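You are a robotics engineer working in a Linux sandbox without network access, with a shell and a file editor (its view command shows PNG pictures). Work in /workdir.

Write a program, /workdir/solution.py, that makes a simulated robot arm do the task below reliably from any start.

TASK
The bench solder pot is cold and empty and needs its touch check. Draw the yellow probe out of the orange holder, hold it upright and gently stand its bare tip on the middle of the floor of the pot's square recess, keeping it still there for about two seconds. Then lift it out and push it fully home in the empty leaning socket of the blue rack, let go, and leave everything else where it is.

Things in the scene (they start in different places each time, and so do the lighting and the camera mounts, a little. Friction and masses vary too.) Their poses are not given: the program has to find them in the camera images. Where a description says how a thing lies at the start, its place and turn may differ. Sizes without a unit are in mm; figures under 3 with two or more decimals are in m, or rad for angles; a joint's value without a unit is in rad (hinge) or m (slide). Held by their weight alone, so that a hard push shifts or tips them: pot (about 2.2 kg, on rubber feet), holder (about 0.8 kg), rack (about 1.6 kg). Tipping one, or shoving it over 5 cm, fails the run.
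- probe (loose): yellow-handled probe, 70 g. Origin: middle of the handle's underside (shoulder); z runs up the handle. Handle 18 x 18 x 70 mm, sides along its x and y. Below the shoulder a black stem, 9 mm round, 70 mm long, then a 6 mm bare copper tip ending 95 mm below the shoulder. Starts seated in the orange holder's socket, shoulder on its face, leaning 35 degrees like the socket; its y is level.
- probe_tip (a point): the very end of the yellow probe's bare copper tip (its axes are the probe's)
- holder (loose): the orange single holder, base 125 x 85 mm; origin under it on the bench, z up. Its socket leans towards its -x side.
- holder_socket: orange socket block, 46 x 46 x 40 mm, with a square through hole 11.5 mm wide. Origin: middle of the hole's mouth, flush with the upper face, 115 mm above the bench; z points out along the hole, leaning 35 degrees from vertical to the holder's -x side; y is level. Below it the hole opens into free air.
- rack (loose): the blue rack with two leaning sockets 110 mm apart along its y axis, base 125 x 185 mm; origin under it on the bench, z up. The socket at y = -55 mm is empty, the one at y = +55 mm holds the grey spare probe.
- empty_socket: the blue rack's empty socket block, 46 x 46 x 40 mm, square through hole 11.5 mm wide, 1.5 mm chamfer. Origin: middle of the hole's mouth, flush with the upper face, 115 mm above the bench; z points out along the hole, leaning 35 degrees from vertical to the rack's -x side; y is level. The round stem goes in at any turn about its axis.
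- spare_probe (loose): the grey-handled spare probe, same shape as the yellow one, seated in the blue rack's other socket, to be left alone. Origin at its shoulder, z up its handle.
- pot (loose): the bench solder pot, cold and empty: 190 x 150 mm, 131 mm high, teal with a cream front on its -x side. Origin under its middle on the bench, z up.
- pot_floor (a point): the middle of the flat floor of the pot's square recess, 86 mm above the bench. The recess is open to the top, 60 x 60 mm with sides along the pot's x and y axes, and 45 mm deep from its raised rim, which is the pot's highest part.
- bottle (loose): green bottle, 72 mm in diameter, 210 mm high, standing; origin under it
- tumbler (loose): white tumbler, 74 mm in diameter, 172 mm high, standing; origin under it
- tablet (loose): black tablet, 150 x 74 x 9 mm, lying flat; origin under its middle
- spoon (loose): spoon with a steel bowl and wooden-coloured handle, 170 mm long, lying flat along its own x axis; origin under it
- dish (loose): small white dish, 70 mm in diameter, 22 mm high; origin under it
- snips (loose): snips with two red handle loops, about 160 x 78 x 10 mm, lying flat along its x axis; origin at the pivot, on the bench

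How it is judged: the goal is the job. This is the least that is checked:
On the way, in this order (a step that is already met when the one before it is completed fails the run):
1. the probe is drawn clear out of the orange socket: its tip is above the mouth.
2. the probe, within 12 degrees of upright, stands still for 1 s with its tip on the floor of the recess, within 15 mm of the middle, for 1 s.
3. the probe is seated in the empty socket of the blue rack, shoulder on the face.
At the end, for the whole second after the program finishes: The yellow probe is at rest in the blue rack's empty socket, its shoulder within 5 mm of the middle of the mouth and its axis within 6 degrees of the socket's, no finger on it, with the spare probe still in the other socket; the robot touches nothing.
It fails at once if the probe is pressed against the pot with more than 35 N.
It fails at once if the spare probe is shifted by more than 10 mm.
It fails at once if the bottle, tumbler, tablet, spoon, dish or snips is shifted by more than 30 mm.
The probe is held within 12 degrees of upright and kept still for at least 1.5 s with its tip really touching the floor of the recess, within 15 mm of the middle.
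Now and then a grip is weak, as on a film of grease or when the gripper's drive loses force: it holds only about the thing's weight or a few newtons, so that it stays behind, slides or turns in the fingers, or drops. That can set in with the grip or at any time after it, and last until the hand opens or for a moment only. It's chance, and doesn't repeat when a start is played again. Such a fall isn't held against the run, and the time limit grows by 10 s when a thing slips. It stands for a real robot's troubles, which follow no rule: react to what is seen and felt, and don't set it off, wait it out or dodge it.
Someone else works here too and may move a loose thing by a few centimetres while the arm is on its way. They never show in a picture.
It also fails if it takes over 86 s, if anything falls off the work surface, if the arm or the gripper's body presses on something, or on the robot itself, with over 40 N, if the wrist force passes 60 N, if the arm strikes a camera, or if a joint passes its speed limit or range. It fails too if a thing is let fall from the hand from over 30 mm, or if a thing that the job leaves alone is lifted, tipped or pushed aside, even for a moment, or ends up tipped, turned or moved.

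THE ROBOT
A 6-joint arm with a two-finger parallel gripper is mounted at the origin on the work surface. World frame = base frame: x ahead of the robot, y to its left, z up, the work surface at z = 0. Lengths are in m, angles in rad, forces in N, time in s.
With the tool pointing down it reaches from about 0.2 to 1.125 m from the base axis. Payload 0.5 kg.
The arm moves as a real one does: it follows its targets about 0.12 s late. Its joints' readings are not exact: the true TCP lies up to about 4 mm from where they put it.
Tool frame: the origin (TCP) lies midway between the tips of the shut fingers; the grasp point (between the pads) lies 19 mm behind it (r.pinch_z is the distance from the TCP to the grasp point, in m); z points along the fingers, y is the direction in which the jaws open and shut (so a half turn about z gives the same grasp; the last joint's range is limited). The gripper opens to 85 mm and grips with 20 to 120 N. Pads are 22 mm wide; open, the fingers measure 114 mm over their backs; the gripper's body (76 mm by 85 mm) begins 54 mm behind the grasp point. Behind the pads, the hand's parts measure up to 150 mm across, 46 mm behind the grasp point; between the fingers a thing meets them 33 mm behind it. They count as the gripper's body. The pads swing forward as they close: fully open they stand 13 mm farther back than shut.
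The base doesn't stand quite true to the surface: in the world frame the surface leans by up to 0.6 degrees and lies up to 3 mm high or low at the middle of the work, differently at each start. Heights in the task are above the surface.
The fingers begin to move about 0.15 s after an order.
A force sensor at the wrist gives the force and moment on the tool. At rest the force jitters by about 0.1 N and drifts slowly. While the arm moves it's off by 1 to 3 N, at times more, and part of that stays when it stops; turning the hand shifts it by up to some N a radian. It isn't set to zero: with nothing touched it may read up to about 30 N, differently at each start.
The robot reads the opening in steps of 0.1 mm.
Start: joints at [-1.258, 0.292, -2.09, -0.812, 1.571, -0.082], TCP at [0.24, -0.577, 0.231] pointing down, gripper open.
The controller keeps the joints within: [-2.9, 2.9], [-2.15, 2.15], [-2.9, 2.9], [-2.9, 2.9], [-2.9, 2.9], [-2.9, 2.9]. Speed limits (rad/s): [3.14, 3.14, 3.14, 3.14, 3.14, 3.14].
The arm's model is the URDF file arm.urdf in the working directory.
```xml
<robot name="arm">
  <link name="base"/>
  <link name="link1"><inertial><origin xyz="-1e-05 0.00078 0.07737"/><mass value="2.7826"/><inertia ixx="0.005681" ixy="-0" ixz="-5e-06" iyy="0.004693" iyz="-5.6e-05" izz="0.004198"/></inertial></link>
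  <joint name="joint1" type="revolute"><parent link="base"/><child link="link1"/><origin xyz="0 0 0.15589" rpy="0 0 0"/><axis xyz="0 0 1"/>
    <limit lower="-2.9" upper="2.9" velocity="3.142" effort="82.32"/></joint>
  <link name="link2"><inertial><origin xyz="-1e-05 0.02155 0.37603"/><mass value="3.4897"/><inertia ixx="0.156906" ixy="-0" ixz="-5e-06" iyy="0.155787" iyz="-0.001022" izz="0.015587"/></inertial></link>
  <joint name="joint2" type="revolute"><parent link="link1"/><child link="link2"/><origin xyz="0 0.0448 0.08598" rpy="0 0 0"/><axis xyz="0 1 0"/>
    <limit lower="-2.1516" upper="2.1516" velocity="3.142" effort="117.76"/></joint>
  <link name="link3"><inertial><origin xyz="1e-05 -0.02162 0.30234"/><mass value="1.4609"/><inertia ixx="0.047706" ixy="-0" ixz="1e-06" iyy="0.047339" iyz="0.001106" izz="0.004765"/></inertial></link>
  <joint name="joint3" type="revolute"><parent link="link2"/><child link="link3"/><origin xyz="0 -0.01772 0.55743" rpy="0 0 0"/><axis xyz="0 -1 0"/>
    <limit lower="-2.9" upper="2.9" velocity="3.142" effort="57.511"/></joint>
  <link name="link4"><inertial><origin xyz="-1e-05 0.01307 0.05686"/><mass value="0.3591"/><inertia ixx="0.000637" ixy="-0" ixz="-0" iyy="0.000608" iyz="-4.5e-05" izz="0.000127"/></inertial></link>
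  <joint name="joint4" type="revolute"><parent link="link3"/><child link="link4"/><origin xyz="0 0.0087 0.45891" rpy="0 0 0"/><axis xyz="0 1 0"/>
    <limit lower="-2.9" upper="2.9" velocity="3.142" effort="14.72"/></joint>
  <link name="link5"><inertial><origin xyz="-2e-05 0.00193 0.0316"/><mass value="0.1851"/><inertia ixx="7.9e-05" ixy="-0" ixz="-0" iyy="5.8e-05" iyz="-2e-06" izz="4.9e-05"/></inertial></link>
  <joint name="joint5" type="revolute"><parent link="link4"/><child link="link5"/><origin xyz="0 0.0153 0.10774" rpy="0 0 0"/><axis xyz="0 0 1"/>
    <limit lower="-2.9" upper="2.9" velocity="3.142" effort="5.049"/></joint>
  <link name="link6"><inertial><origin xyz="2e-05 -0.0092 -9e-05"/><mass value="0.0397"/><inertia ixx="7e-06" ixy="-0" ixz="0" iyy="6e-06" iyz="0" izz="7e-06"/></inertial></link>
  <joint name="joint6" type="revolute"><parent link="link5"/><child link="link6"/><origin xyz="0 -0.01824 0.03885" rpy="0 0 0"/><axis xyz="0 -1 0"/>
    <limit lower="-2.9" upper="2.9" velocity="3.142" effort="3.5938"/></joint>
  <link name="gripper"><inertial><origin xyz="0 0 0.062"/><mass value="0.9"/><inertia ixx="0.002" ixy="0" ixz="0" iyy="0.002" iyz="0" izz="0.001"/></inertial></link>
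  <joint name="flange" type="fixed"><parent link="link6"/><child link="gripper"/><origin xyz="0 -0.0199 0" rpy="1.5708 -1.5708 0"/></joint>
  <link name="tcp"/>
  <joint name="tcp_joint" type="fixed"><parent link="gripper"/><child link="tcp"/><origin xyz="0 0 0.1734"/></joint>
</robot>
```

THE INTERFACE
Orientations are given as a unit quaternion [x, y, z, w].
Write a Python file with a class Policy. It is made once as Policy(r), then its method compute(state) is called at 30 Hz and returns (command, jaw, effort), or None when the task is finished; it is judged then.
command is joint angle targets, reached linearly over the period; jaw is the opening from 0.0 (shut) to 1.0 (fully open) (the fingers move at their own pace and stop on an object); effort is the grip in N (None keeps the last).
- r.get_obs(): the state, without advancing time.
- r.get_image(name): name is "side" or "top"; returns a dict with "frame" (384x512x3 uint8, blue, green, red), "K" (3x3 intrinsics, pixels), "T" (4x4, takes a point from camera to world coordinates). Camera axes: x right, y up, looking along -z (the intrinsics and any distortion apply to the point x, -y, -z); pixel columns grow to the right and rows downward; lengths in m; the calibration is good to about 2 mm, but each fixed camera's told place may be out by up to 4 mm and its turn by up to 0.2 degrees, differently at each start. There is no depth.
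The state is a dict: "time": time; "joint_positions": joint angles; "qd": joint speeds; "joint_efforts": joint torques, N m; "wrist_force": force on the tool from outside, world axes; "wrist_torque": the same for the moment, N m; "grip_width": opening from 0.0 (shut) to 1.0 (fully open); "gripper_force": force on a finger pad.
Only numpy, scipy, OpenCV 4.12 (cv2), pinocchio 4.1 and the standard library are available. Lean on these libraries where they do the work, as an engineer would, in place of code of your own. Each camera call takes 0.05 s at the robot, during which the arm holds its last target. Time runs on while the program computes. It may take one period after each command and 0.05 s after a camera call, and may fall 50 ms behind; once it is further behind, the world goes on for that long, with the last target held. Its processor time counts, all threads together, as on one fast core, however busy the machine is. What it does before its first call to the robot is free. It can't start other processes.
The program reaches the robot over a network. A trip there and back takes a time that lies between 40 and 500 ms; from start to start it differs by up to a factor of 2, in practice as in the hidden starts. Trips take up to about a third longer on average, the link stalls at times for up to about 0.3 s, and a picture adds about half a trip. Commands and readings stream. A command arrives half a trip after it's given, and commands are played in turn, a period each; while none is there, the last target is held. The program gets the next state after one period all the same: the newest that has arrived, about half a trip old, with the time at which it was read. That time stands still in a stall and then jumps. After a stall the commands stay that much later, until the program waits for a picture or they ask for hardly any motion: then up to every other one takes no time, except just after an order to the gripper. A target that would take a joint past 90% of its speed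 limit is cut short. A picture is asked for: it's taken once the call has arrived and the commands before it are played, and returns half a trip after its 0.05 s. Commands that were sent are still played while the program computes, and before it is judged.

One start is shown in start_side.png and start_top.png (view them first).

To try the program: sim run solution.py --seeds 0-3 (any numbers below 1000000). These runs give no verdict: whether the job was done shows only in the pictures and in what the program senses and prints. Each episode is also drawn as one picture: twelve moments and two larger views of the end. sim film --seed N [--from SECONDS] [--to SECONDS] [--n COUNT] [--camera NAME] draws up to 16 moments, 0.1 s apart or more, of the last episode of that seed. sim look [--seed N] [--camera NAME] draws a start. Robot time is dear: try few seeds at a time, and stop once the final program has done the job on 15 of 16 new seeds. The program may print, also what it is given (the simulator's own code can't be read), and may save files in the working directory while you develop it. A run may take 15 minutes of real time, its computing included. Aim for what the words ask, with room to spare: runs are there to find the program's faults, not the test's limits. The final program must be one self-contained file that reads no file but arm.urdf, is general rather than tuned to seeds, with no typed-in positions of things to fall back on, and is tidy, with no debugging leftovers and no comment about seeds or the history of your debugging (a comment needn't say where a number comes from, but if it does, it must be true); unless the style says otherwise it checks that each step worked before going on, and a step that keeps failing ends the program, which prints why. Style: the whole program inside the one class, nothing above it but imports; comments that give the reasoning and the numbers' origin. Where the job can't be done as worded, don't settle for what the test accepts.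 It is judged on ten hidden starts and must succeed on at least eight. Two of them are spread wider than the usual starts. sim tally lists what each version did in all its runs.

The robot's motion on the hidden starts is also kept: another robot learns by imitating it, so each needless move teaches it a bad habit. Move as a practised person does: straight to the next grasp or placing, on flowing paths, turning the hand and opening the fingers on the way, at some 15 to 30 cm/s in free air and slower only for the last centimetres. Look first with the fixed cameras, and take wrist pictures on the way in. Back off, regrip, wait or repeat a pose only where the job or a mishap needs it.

View /workdir/start_side.png

View /workdir/start_top.png

```bash
cd /workdir; ls -la; cat arm.urdf | head -50; sim --help; sim run --help; sim look --help; sim film --help; nproc; python -V; pip list 2>/dev/null
```

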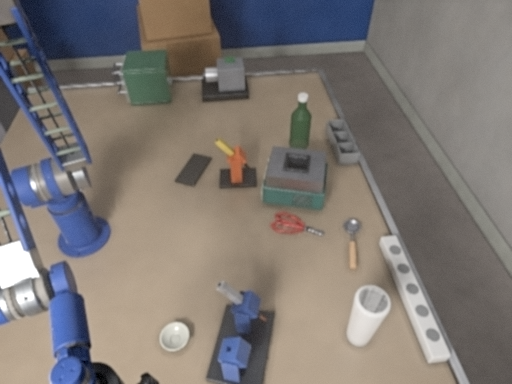

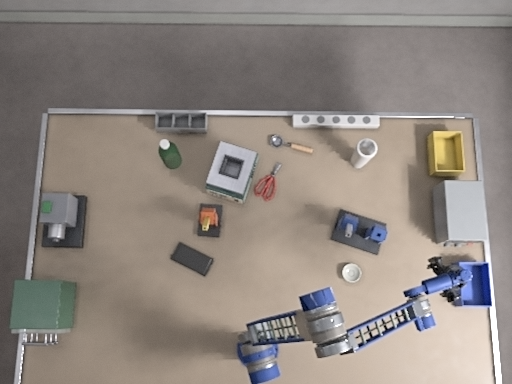

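```text
total 508
drwxr-xr-x  3 agent agent   4096 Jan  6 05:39 .
drwxr-xr-x 23 root  root    4096 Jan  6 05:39 ..
-rw-r--r--  1 agent agent   3021 Jan  1  1970 arm.urdf
drwxr-xr-x  2 agent agent   4096 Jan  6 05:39 pics
-rw-r--r--  1 agent agent 254992 Jan  1  1970 start_side.png
-rw-r--r--  1 agent agent 243624 Jan  1  1970 start_top.png
<robot name="arm">
  <link name="base"/>
  <link name="link1"><inertial><origin xyz="-1e-05 0.00078 0.07737"/><mass value="2.7826"/><inertia ixx="0.005681" ixy="-0" ixz="-5e-06" iyy="0.004693" iyz="-5.6e-05" izz="0.004198"/></inertial></link>
  <joint name="joint1" type="revolute"><parent link="base"/><child link="link1"/><origin xyz="0 0 0.15589" rpy="0 0 0"/><axis xyz="0 0 1"/>
    <limit lower="-2.9" upper="2.9" velocity="3.142" effort="82.32"/></joint>
  <link name="link2"><inertial><origin xyz="-1e-05 0.02155 0.37603"/><mass value="3.4897"/><inertia ixx="0.156906" ixy="-0" ixz="-5e-06" iyy="0.155787" iyz="-0.001022" izz="0.015587"/></inertial></link>
  <joint name="joint2" type="revolute"><parent link="link1"/><child link="link2"/><origin xyz="0 0.0448 0.08598" rpy="0 0 0"/><axis xyz="0 1 0"/>
    <limit lower="-2.1516" upper="2.1516" velocity="3.142" effort="117.76"/></joint>
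  <link name="link3"><inertial><origin xyz="1e-05 -0.02162 0.30234"/><mass value="1.4609"/><inertia ixx="0.047706" ixy="-0" ixz="1e-06" iyy="0.047339" iyz="0.001106" izz="0.004765"/></inertial></link>
  <joint name="joint3" type="revolute"><parent link="link2"/><child link="link3"/><origin xyz="0 -0.01772 0.55743" rpy="0 0 0"/><axis xyz="0 -1 0"/>
    <limit lower="-2.9" upper="2.9" velocity="3.142" effort="57.511"/></joint>
  <link name="link4"><inertial><origin xyz="-1e-05 0.01307 0.05686"/><mass value="0.3591"/><inertia ixx="0.000637" ixy="-0" ixz="-0" iyy="0.000608" iyz="-4.5e-05" izz="0.000127"/></inertial></link>
  <joint name="joint4" type="revolute"><parent link="link3"/><child link="link4"/><origin xyz="0 0.0087 0.45891" rpy="0 0 0"/><axis xyz="0 1 0"/>
    <limit lower="-2.9" upper="2.9" velocity="3.142" effort="14.72"/></joint>
  <link name="link5"><inertial><origin xyz="-2e-05 0.00193 0.0316"/><mass value="0.1851"/><inertia ixx="7.9e-05" ixy="-0" ixz="-0" iyy="5.8e-05" iyz="-2e-06" izz="4.9e-05"/></inertial></link>
  <joint name="joint5" type="revolute"><parent link="link4"/><child link="link5"/><origin xyz="0 0.0153 0.10774" rpy="0 0 0"/><axis xyz="0 0 1"/>
    <limit lower="-2.9" upper="2.9" velocity="3.142" effort="5.049"/></joint>
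  <link name="link6"><inertial><origin xyz="2e-05 -0.0092 -9e-05"/><mass value="0.0397"/><inertia ixx="7e-06" ixy="-0" ixz="0" iyy="6e-06" iyz="0" izz="7e-06"/></inertial></link>
  <joint name="joint6" type="revolute"><parent link="link5"/><child link="link6"/><origin xyz="0 -0.01824 0.03885" rpy="0 0 0"/><axis xyz="0 -1 0"/>
    <limit lower="-2.9" upper="2.9" velocity="3.142" effort="3.5938"/></joint>
  <link name="gripper"><inertial><origin xyz="0 0 0.062"/><mass value="0.9"/><inertia ixx="0.002" ixy="0" ixz="0" iyy="0.002" iyz="0" izz="0.001"/></inertial></link>
  <joint name="flange" type="fixed"><parent link="link6"/><child link="gripper"/><origin xyz="0 -0.0199 0" rpy="1.5708 -1.5708 0"/></joint>
  <link name="tcp"/>
  <joint name="tcp_joint" type="fixed"><parent link="gripper"/><child link="tcp"/><origin xyz="0 0 0.1734"/></joint>
</robot>usage: sim [-h] {run,look,film,tally} ...

positional arguments:
  {run,look,film,tally}

options:
  -h, --help            show this help message and exit
usage: sim run [-h] [--seeds SEEDS] [--film] program

positional arguments:
  program

options:
  -h, --help     show this help message and exit
  --seeds SEEDS
  --film
usage: sim look [-h] [--seed SEED] [--camera CAMERA]

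options:
  -h, --help       show this help message and exit
  --seed SEED
  --camera CAMERA
usage: sim film [-h] [--seed SEED] [--from START] [--to STOP] [--n N]
                [--camera CAMERA]

options:
  -h, --help       show this help message and exit
  --seed SEED
  --from START
  --to STOP
  --n N
  --camera CAMERA
4
Python 3.13.15
```

```bash
cd /workdir; time sim look --seed 1; sim look --seed 1 --camera top; sim look --seed 1 --camera wrist; ls -la pics; sim tally; python -c "import cv2,scipy,pinocchio,numpy;print(cv2.__version__,scipy.__version__,numpy.__version__)"; python -c "import matplotlib"
```

```text
picture: /workdir/pics/look_1.png
picture: /workdir/pics/look_2.png
total 496
drwxr-xr-x 2 agent agent   4096 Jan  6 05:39 .
drwxr-xr-x 3 agent agent   4096 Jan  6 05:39 ..
-rw-r--r-- 1 agent agent 255578 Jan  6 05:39 look_1.png
-rw-r--r-- 1 agent agent 238483 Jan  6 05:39 look_2.png
no runs yet
4.12.0 1.16.1 2.3.5

real	0m2.140s
user	0m0.015s
sys	0m0.016s
refused: cameras: side, top
Traceback (most recent call last):
  File "<string>", line 1, in <module>
    import matplotlib
ModuleNotFoundError: No module named 'matplotlib'
```

View /workdir/pics/look_1.png

View /workdir/pics/look_2.png

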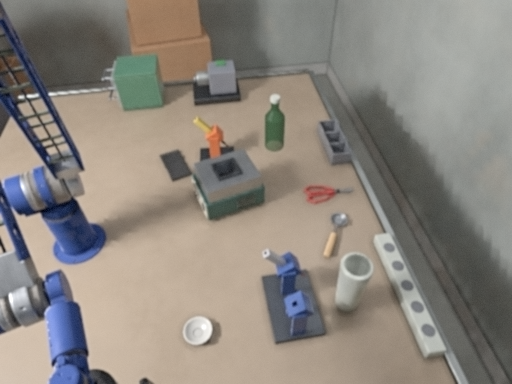

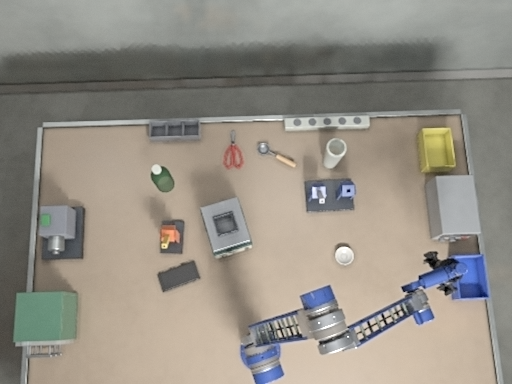

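```bash
cd /workdir; mkdir -p dev data; cat > dev/cap.py <<'E'
import numpy as np, pickle, time, os
class Policy:
    def __init__(s, r):
        s.r=r; s.n=0; s.d={'st':[]}
        print([a for a in dir(r) if not a.startswith('_')], r.pinch_z)
    def compute(s, st):
        s.n+=1
        s.d['st'].append(st)
        if s.n==1:
            s.q=np.array(st['joint_positions']); print(st)
            for k in range(2):
              for c in ('side','top'):
                im=s.r.get_image(c); s.d[c+str(k)]=im
                print(c, s.r.get_obs()['time'], list(im.keys()))
                if k==0: print(im['K'], im['T'])
        if s.n>8:
            i=len(os.listdir('/workdir/data'))
            pickle.dump(s.d,open('/workdir/data/cap_%d.pkl'%time.time_ns(),'wb'))
            print([round(x['time'],3) for x in s.d['st']])
            return None
        return s.q,1.0,None
E
time sim run dev/cap.py --seeds 0-1; ls data; sim tally
```

```text
seed 0: ran (2.85 s)
  peaks (forces smoothed over 0.04 s; joint_speed as a share of its limit): {'wrist_N': 0.05, 'joint_speed': 0.0}
  printed:
    ['IKError', 'get_image', 'get_obs', 'pinch_z'] 0.0187
    {'time': 0.0, 'joint_positions': array([-1.25780452,  0.29268305, -2.091736  , -0.81106448,  1.57079901,
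           -0.08181941]), 'qd': array([ 0.00030881,  0.00018206, -0.0015657 ,  0.00070142, -0.0010169 ,
            0.00040774]), 'joint_efforts': array([-3.61881883e-02, -1.75100185e+01,  9.23969160e+00, -1.76171060e+00,
           -4.73339122e-04,  3.28170672e-03]), 'wrist_force': array([ 2.62070847,  4.87810021, -8.16068113]), 'wrist_torque': array([ 0.15455962, -0.0118483 ,  0.04320057]), 'gripper_force': 0.0, 'grip_width': 1.0003278688524588}
    side 0.2 ['frame', 'K', 'T']
    [[385.95391221   0.         255.44662869]
     [  0.         385.95391221 191.16060838]
     [  0.           0.           1.        ]] [[ 0.9927184   0.08099126 -0.08916607  0.43618976]
     [-0.12030676  0.70372762 -0.70020977 -0.7749967 ]
     [ 0.00603775  0.70583841  0.70834715  0.90119927]
     [ 0.          0.          0.          1.        ]]
    top 0.5417 ['frame', 'K', 'T']
    [[504.04927522   0.         247.99273897]
     [  0.         504.04927522 202.82531934]
     [  0.           0.           1.        ]] [[-0.01643354  0.97507757 -0.22125477  0.12395304]
     [-0.99983546 -0.01772544 -0.00385458  0.01308033]
     [-0.00768035  0.22115502  0.97520842  1.90557818]
     [ 0.          0.          0.          1.        ]]
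    side 0.8333 ['frame', 'K', 'T']
    top 1.0917 ['frame', 'K', 'T']
    [0.0, 1.125, 1.158, 1.208, 1.25, 1.283, 1.317, 1.325, 1.358]
seed 1: ran (2.63 s)
  peaks (forces smoothed over 0.04 s; joint_speed as a share of its limit): {'wrist_N': 0.06, 'joint_speed': 0.0}
  printed:
    ['IKError', 'get_image', 'get_obs', 'pinch_z'] 0.0187
    {'time': 0.0, 'joint_positions': array([-1.2578087 ,  0.29269316, -2.09174343, -0.81107354,  1.57079679,
           -0.08179529]), 'qd': array([ 9.27274355e-06,  5.93773754e-04, -1.95439209e-03, -2.64176350e-04,
            5.70797068e-04,  7.32459635e-04]), 'joint_efforts': array([ 1.48412525e-01, -2.28882523e+01,  9.21377348e+00, -1.75800368e+00,
            1.64455231e-02,  7.66392655e-03]), 'wrist_force': array([ 0.6825294 , -4.76372985, -2.10739879]), 'wrist_torque': array([0.01589943, 0.0043054 , 0.00497595]), 'gripper_force': 0.0, 'grip_width': 1.0003278688524588}
    side 0.1667 ['frame', 'K', 'T']
    [[385.95391221   0.         255.44662869]
     [  0.         385.95391221 191.16060838]
     [  0.           0.           1.        ]] [[ 0.98914118  0.12299066 -0.08045509  0.44314628]
     [-0.14437364  0.71073511 -0.68848519 -0.75492836]
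     [-0.02749499  0.69262464  0.72077398  0.91819788]
     [ 0.          0.          0.          1.        ]]
    top 0.4333 ['frame', 'K', 'T']
    [[504.04927522   0.         247.99273897]
     [  0.         504.04927522 202.82531934]
     [  0.           0.           1.        ]] [[-3.18873916e-02  9.75536579e-01 -2.17512246e-01  1.24554397e-01]
     [-9.99462044e-01 -3.27920785e-02 -5.50012718e-04  3.45606190e-02]
     [-7.66923617e-03  2.17377695e-01  9.76057437e-01  1.92883394e+00]
     [ 0.00000000e+00  0.00000000e+00  0.00000000e+00  1.00000000e+00]]
    side 0.675 ['frame', 'K', 'T']
    top 0.9083 ['frame', 'K', 'T']
    [0.0, 0.942, 0.975, 1.0, 1.05, 1.083, 1.108, 1.142, 1.175]
seed 0 drawn, picture: /workdir/pics/film_2_0.png
seed 1 drawn, picture: /workdir/pics/film_2_1.png
2 run
cap_1799214000401302932.pkl
cap_1799214001150044477.pkl
version 1, dev/cap.py: 2 runs, on seeds 0-1; peak wrist force 0 N, highest fall 0 mm, largest shift of a thing to be left alone 0 mm
The program as it stands hasn't run.

real	0m5.958s
user	0m0.016s
sys	0m0.012s
```

```bash
cd /workdir; sed -i 's/if k==0: print(im\[.K.\], im\[.T.\])/pass/; s/; print(st)//; s/s.n>8/s.n>1/; /print(c, s.r/d' dev/cap.py; sim run dev/cap.py --seeds 2-13 | grep ran; cd data; i=0; for f in $(ls cap_1*.pkl | sort); do mv $f s$i.pkl; i=$((i+1)); done; ls; cd ..
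cat > dev/m.py <<'E'
import pickle,cv2,numpy as np
D=[pickle.load(open(f'/workdir/data/s{i}.pkl','rb')) for i in range(14)]
for c in ('side','top'):
    ims=[d[c+'0']['frame'] for d in D[2:14]]
    cv2.imwrite(f'/workdir/pics/all_{c}.png',np.vstack([np.hstack(ims[i:i+3]) for i in range(0,12,3)]))
    print(np.std(D[0][c+'0']['frame'].astype(float)-D[0][c+'1']['frame']))
    for d in D: print(d[c+'0']['T'][:3,3].round(3), d[c+'0']['K'][0].round(1))
E
python dev/m.py
```

View /workdir/pics/all_side.png

View /workdir/pics/all_top.png

```text
seed 2: ran (2.33 s)
seed 3: ran (2.53 s)
seed 4: ran (2.18 s)
seed 5: ran (2.29 s)
seed 6: ran (2.73 s)
seed 7: ran (2.69 s)
seed 8: ran (2.6 s)
seed 9: ran (2.28 s)
seed 10: ran (2.15 s)
seed 11: ran (2.42 s)
seed 12: ran (2.2 s)
seed 13: ran (2.23 s)
s0.pkl
s1.pkl
s10.pkl
s11.pkl
s12.pkl
s13.pkl
s2.pkl
s3.pkl
s4.pkl
s5.pkl
s6.pkl
s7.pkl
s8.pkl
s9.pkl
2.19098115200366
[ 0.443 -0.755  0.918] [386.    0.  255.4]
[ 0.436 -0.775  0.901] [386.    0.  255.4]
[ 0.457 -0.78   0.937] [386.    0.  255.4]
[ 0.42  -0.766  0.914] [386.    0.  255.4]
[ 0.407 -0.751  0.897] [386.    0.  255.4]
[ 0.43  -0.759  0.932] [386.    0.  255.4]
[ 0.414 -0.783  0.917] [386.    0.  255.4]
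[ 0.454 -0.766  0.941] [386.    0.  255.4]
[ 0.444 -0.773  0.916] [386.    0.  255.4]
[ 0.456 -0.751  0.929] [386.    0.  255.4]
[ 0.46  -0.756  0.94 ] [386.    0.  255.4]
[ 0.438 -0.769  0.943] [386.    0.  255.4]
[ 0.414 -0.748  0.938] [386.    0.  255.4]
[ 0.428 -0.766  0.93 ] [386.    0.  255.4]
1.8365947934458642
[0.125 0.035 1.929] [504.   0. 248.]
[0.124 0.013 1.906] [504.   0. 248.]
[0.121 0.024 1.935] [504.   0. 248.]
[0.118 0.03  1.916] [504.   0. 248.]
[0.112 0.029 1.924] [504.   0. 248.]
[0.115 0.038 1.927] [504.   0. 248.]
[0.097 0.01  1.908] [504.   0. 248.]
[0.146 0.045 1.921] [504.   0. 248.]
[0.159 0.016 1.923] [504.   0. 248.]
[0.13  0.039 1.931] [504.   0. 248.]
[0.157 0.018 1.939] [504.   0. 248.]
[0.108 0.032 1.931] [504.   0. 248.]
[0.116 0.05  1.917] [504.   0. 248.]
[0.153 0.025 1.933] [504.   0. 248.]
```

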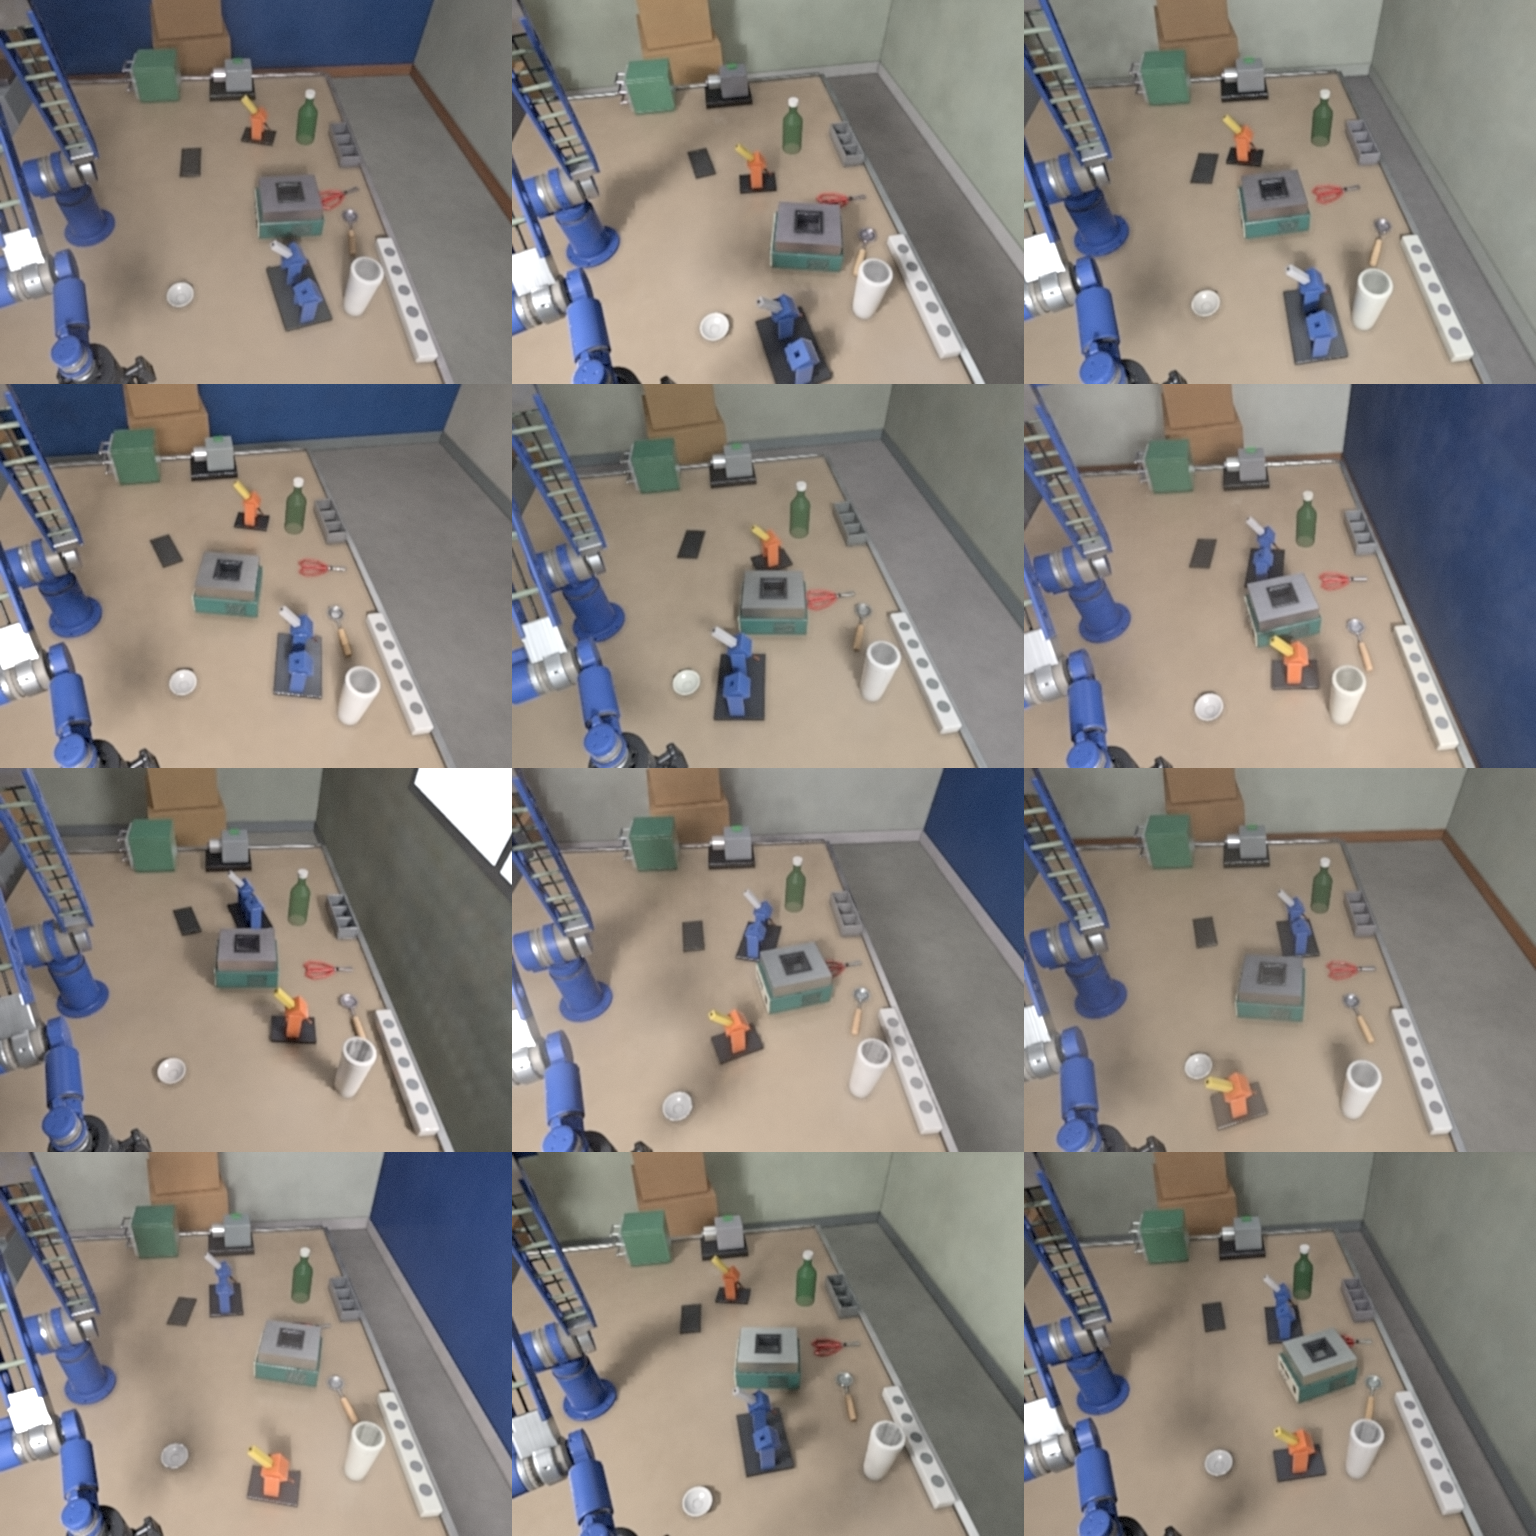

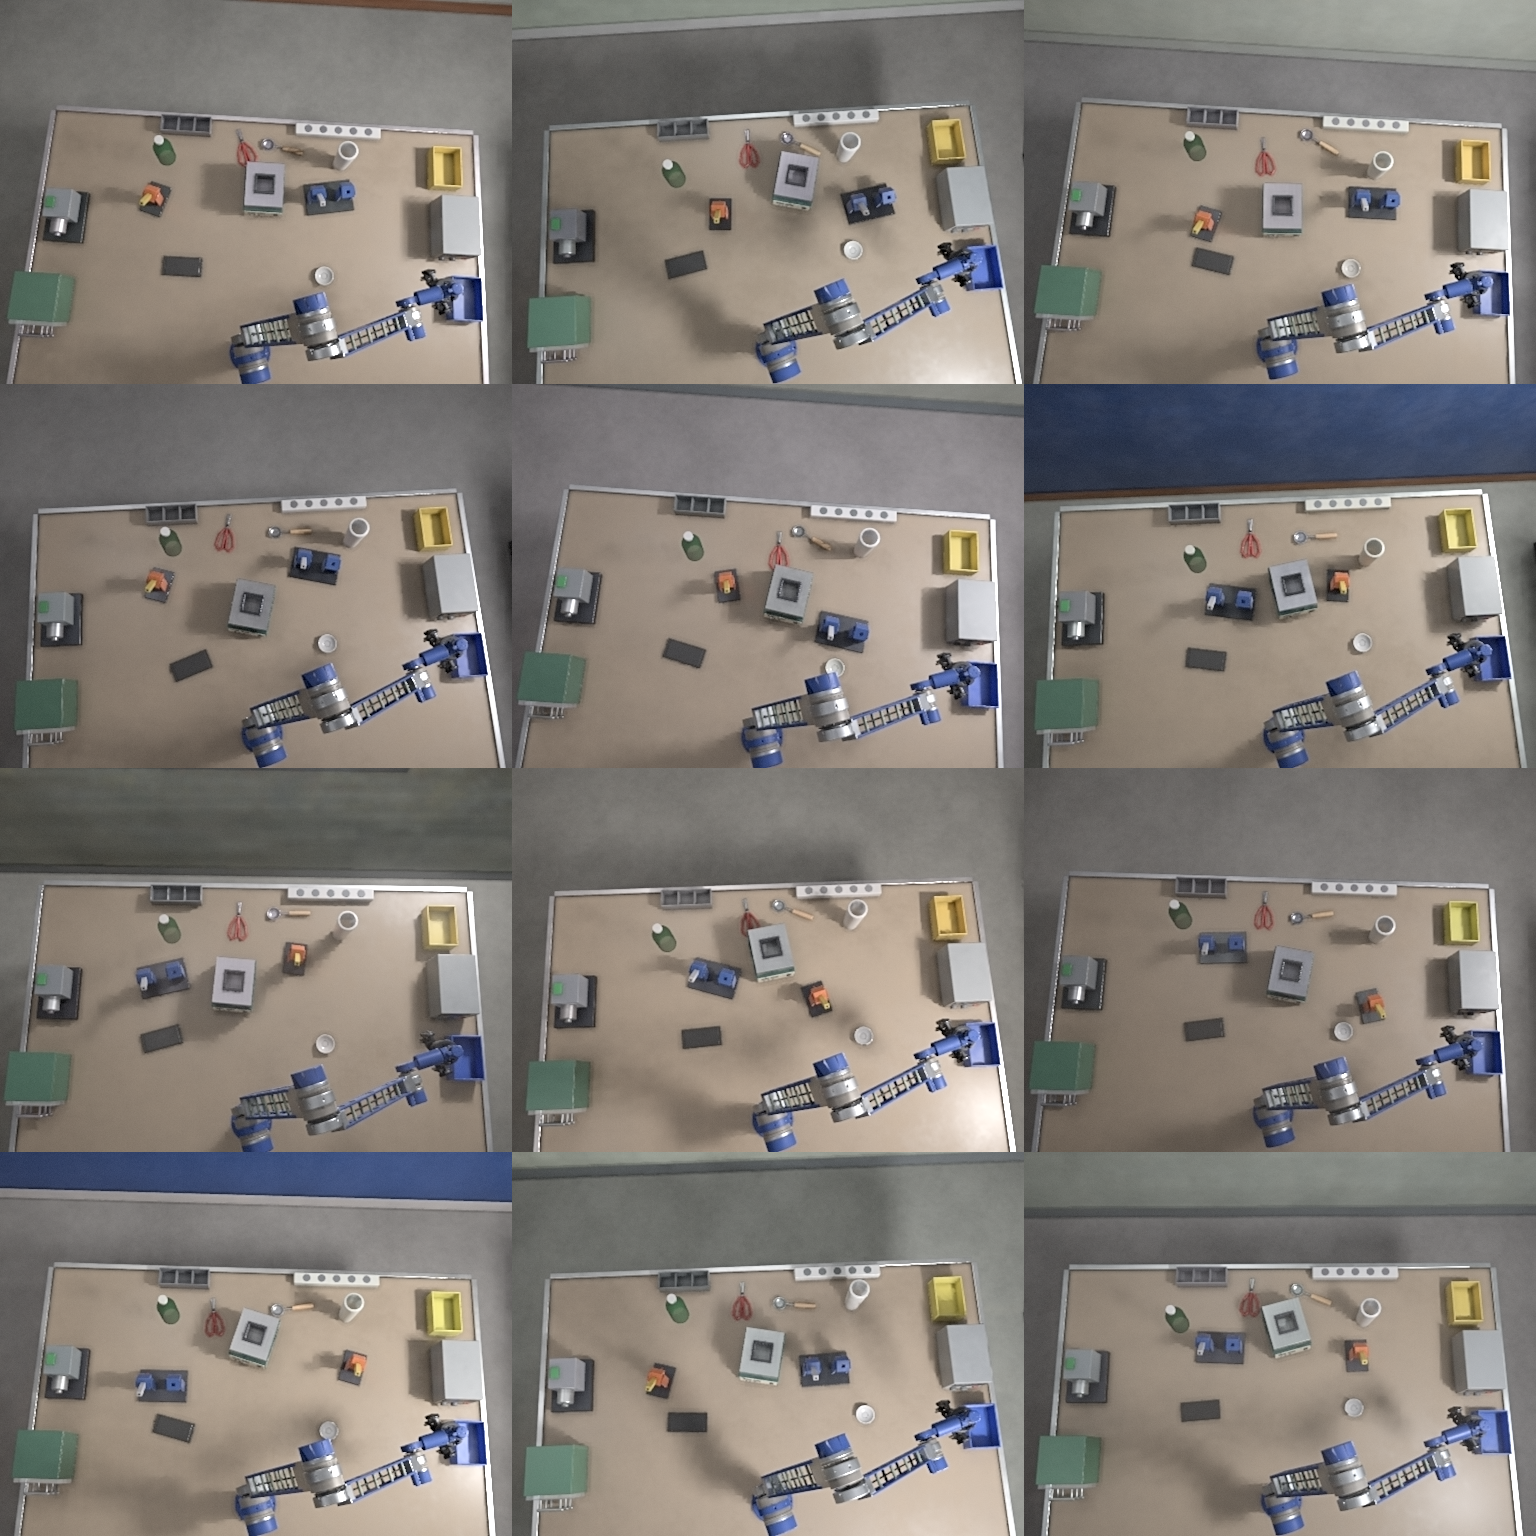

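```bash
cd /workdir; cat > dev/common.py <<'E'
import pickle,cv2,numpy as np
def load(n=14): return [pickle.load(open(f'/workdir/data/s{i}.pkl','rb')) for i in range(n)]
def proj(im,P):
    T=im['T'];K=im['K'];c=(np.asarray(P,float)-T[:3,3])@T[:3,:3]
    return np.stack([K[0,0]*c[...,0]/-c[...,2]+K[0,2],K[1,1]*c[...,1]/c[...,2]+K[1,2]],-1)
def back(im,uv,z):
    T=im['T'];K=im['K'];d=T[:3,:3]@np.array([(uv[0]-K[0,2])/K[0,0],-(uv[1]-K[1,2])/K[1,1],-1])
    return T[:3,3]+d*(z-T[2,3])/d[2]
def crop(f,c,h,S):
    x,y=int(c[0]),int(c[1]); p=cv2.copyMakeBorder(f,h*2,h*2,h*2,h*2,cv2.BORDER_CONSTANT)
    return cv2.resize(p[y+h:y+3*h,x+h:x+3*h],(S,S),interpolation=cv2.INTER_CUBIC)
E
cat > dev/z.py <<'E'
import sys; sys.path.insert(0,'dev')
from common import *
D=load()
def find(d,lo,hi,z):
    im=d['top0'];h=cv2.cvtColor(im['frame'],cv2.COLOR_BGR2HSV);m=cv2.inRange(h,lo,hi)
    m[250:]=0;m[:,410:]=0;m[:,:100]=0;m[:150]=0
    y,x=np.nonzero(m);return back(im,(np.median(x),np.median(y)),z)
for name,lo,hi,z,hs,ht in [('holder',(5,150,120),(18,255,255),.1,36,24),('rack',(100,100,60),(125,255,255),.1,56,34)]:
    rows=[]
    for i in [0,1,3,7,9,11]:
        d=D[i];p=find(d,lo,hi,z);p[2]=.08
        rows.append([crop(((d[c+'0']['frame'].astype(int)+d[c+'1']['frame'])//2).astype('uint8'),proj(d[c+'0'],p),h,480) for c,h in(('side',hs),('top',ht))])
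    cv2.imwrite(f'pics/z_{name}.png',np.vstack([np.hstack(rows[i]+rows[i+1]) for i in (0,2,4)]))
rows=[]
for i,c in [(0,(228,228)),(3,(284,178)),(9,(258,184)),(13,(262,174))]:
    d=D[i];p=back(d['top0'],c,.1);p[2]=.07
    rows.append([crop(d[c+'0']['frame'],proj(d[c+'0'],p),h,480) for c,h in(('side',50),('top',40))])
cv2.imwrite(f'pics/z_pot.png',np.vstack([np.hstack(rows[i]+rows[i+1]) for i in (0,2)]))
E
python dev/z.py
```

View /workdir/pics/z_holder.png

View /workdir/pics/z_rack.png

View /workdir/pics/z_pot.png

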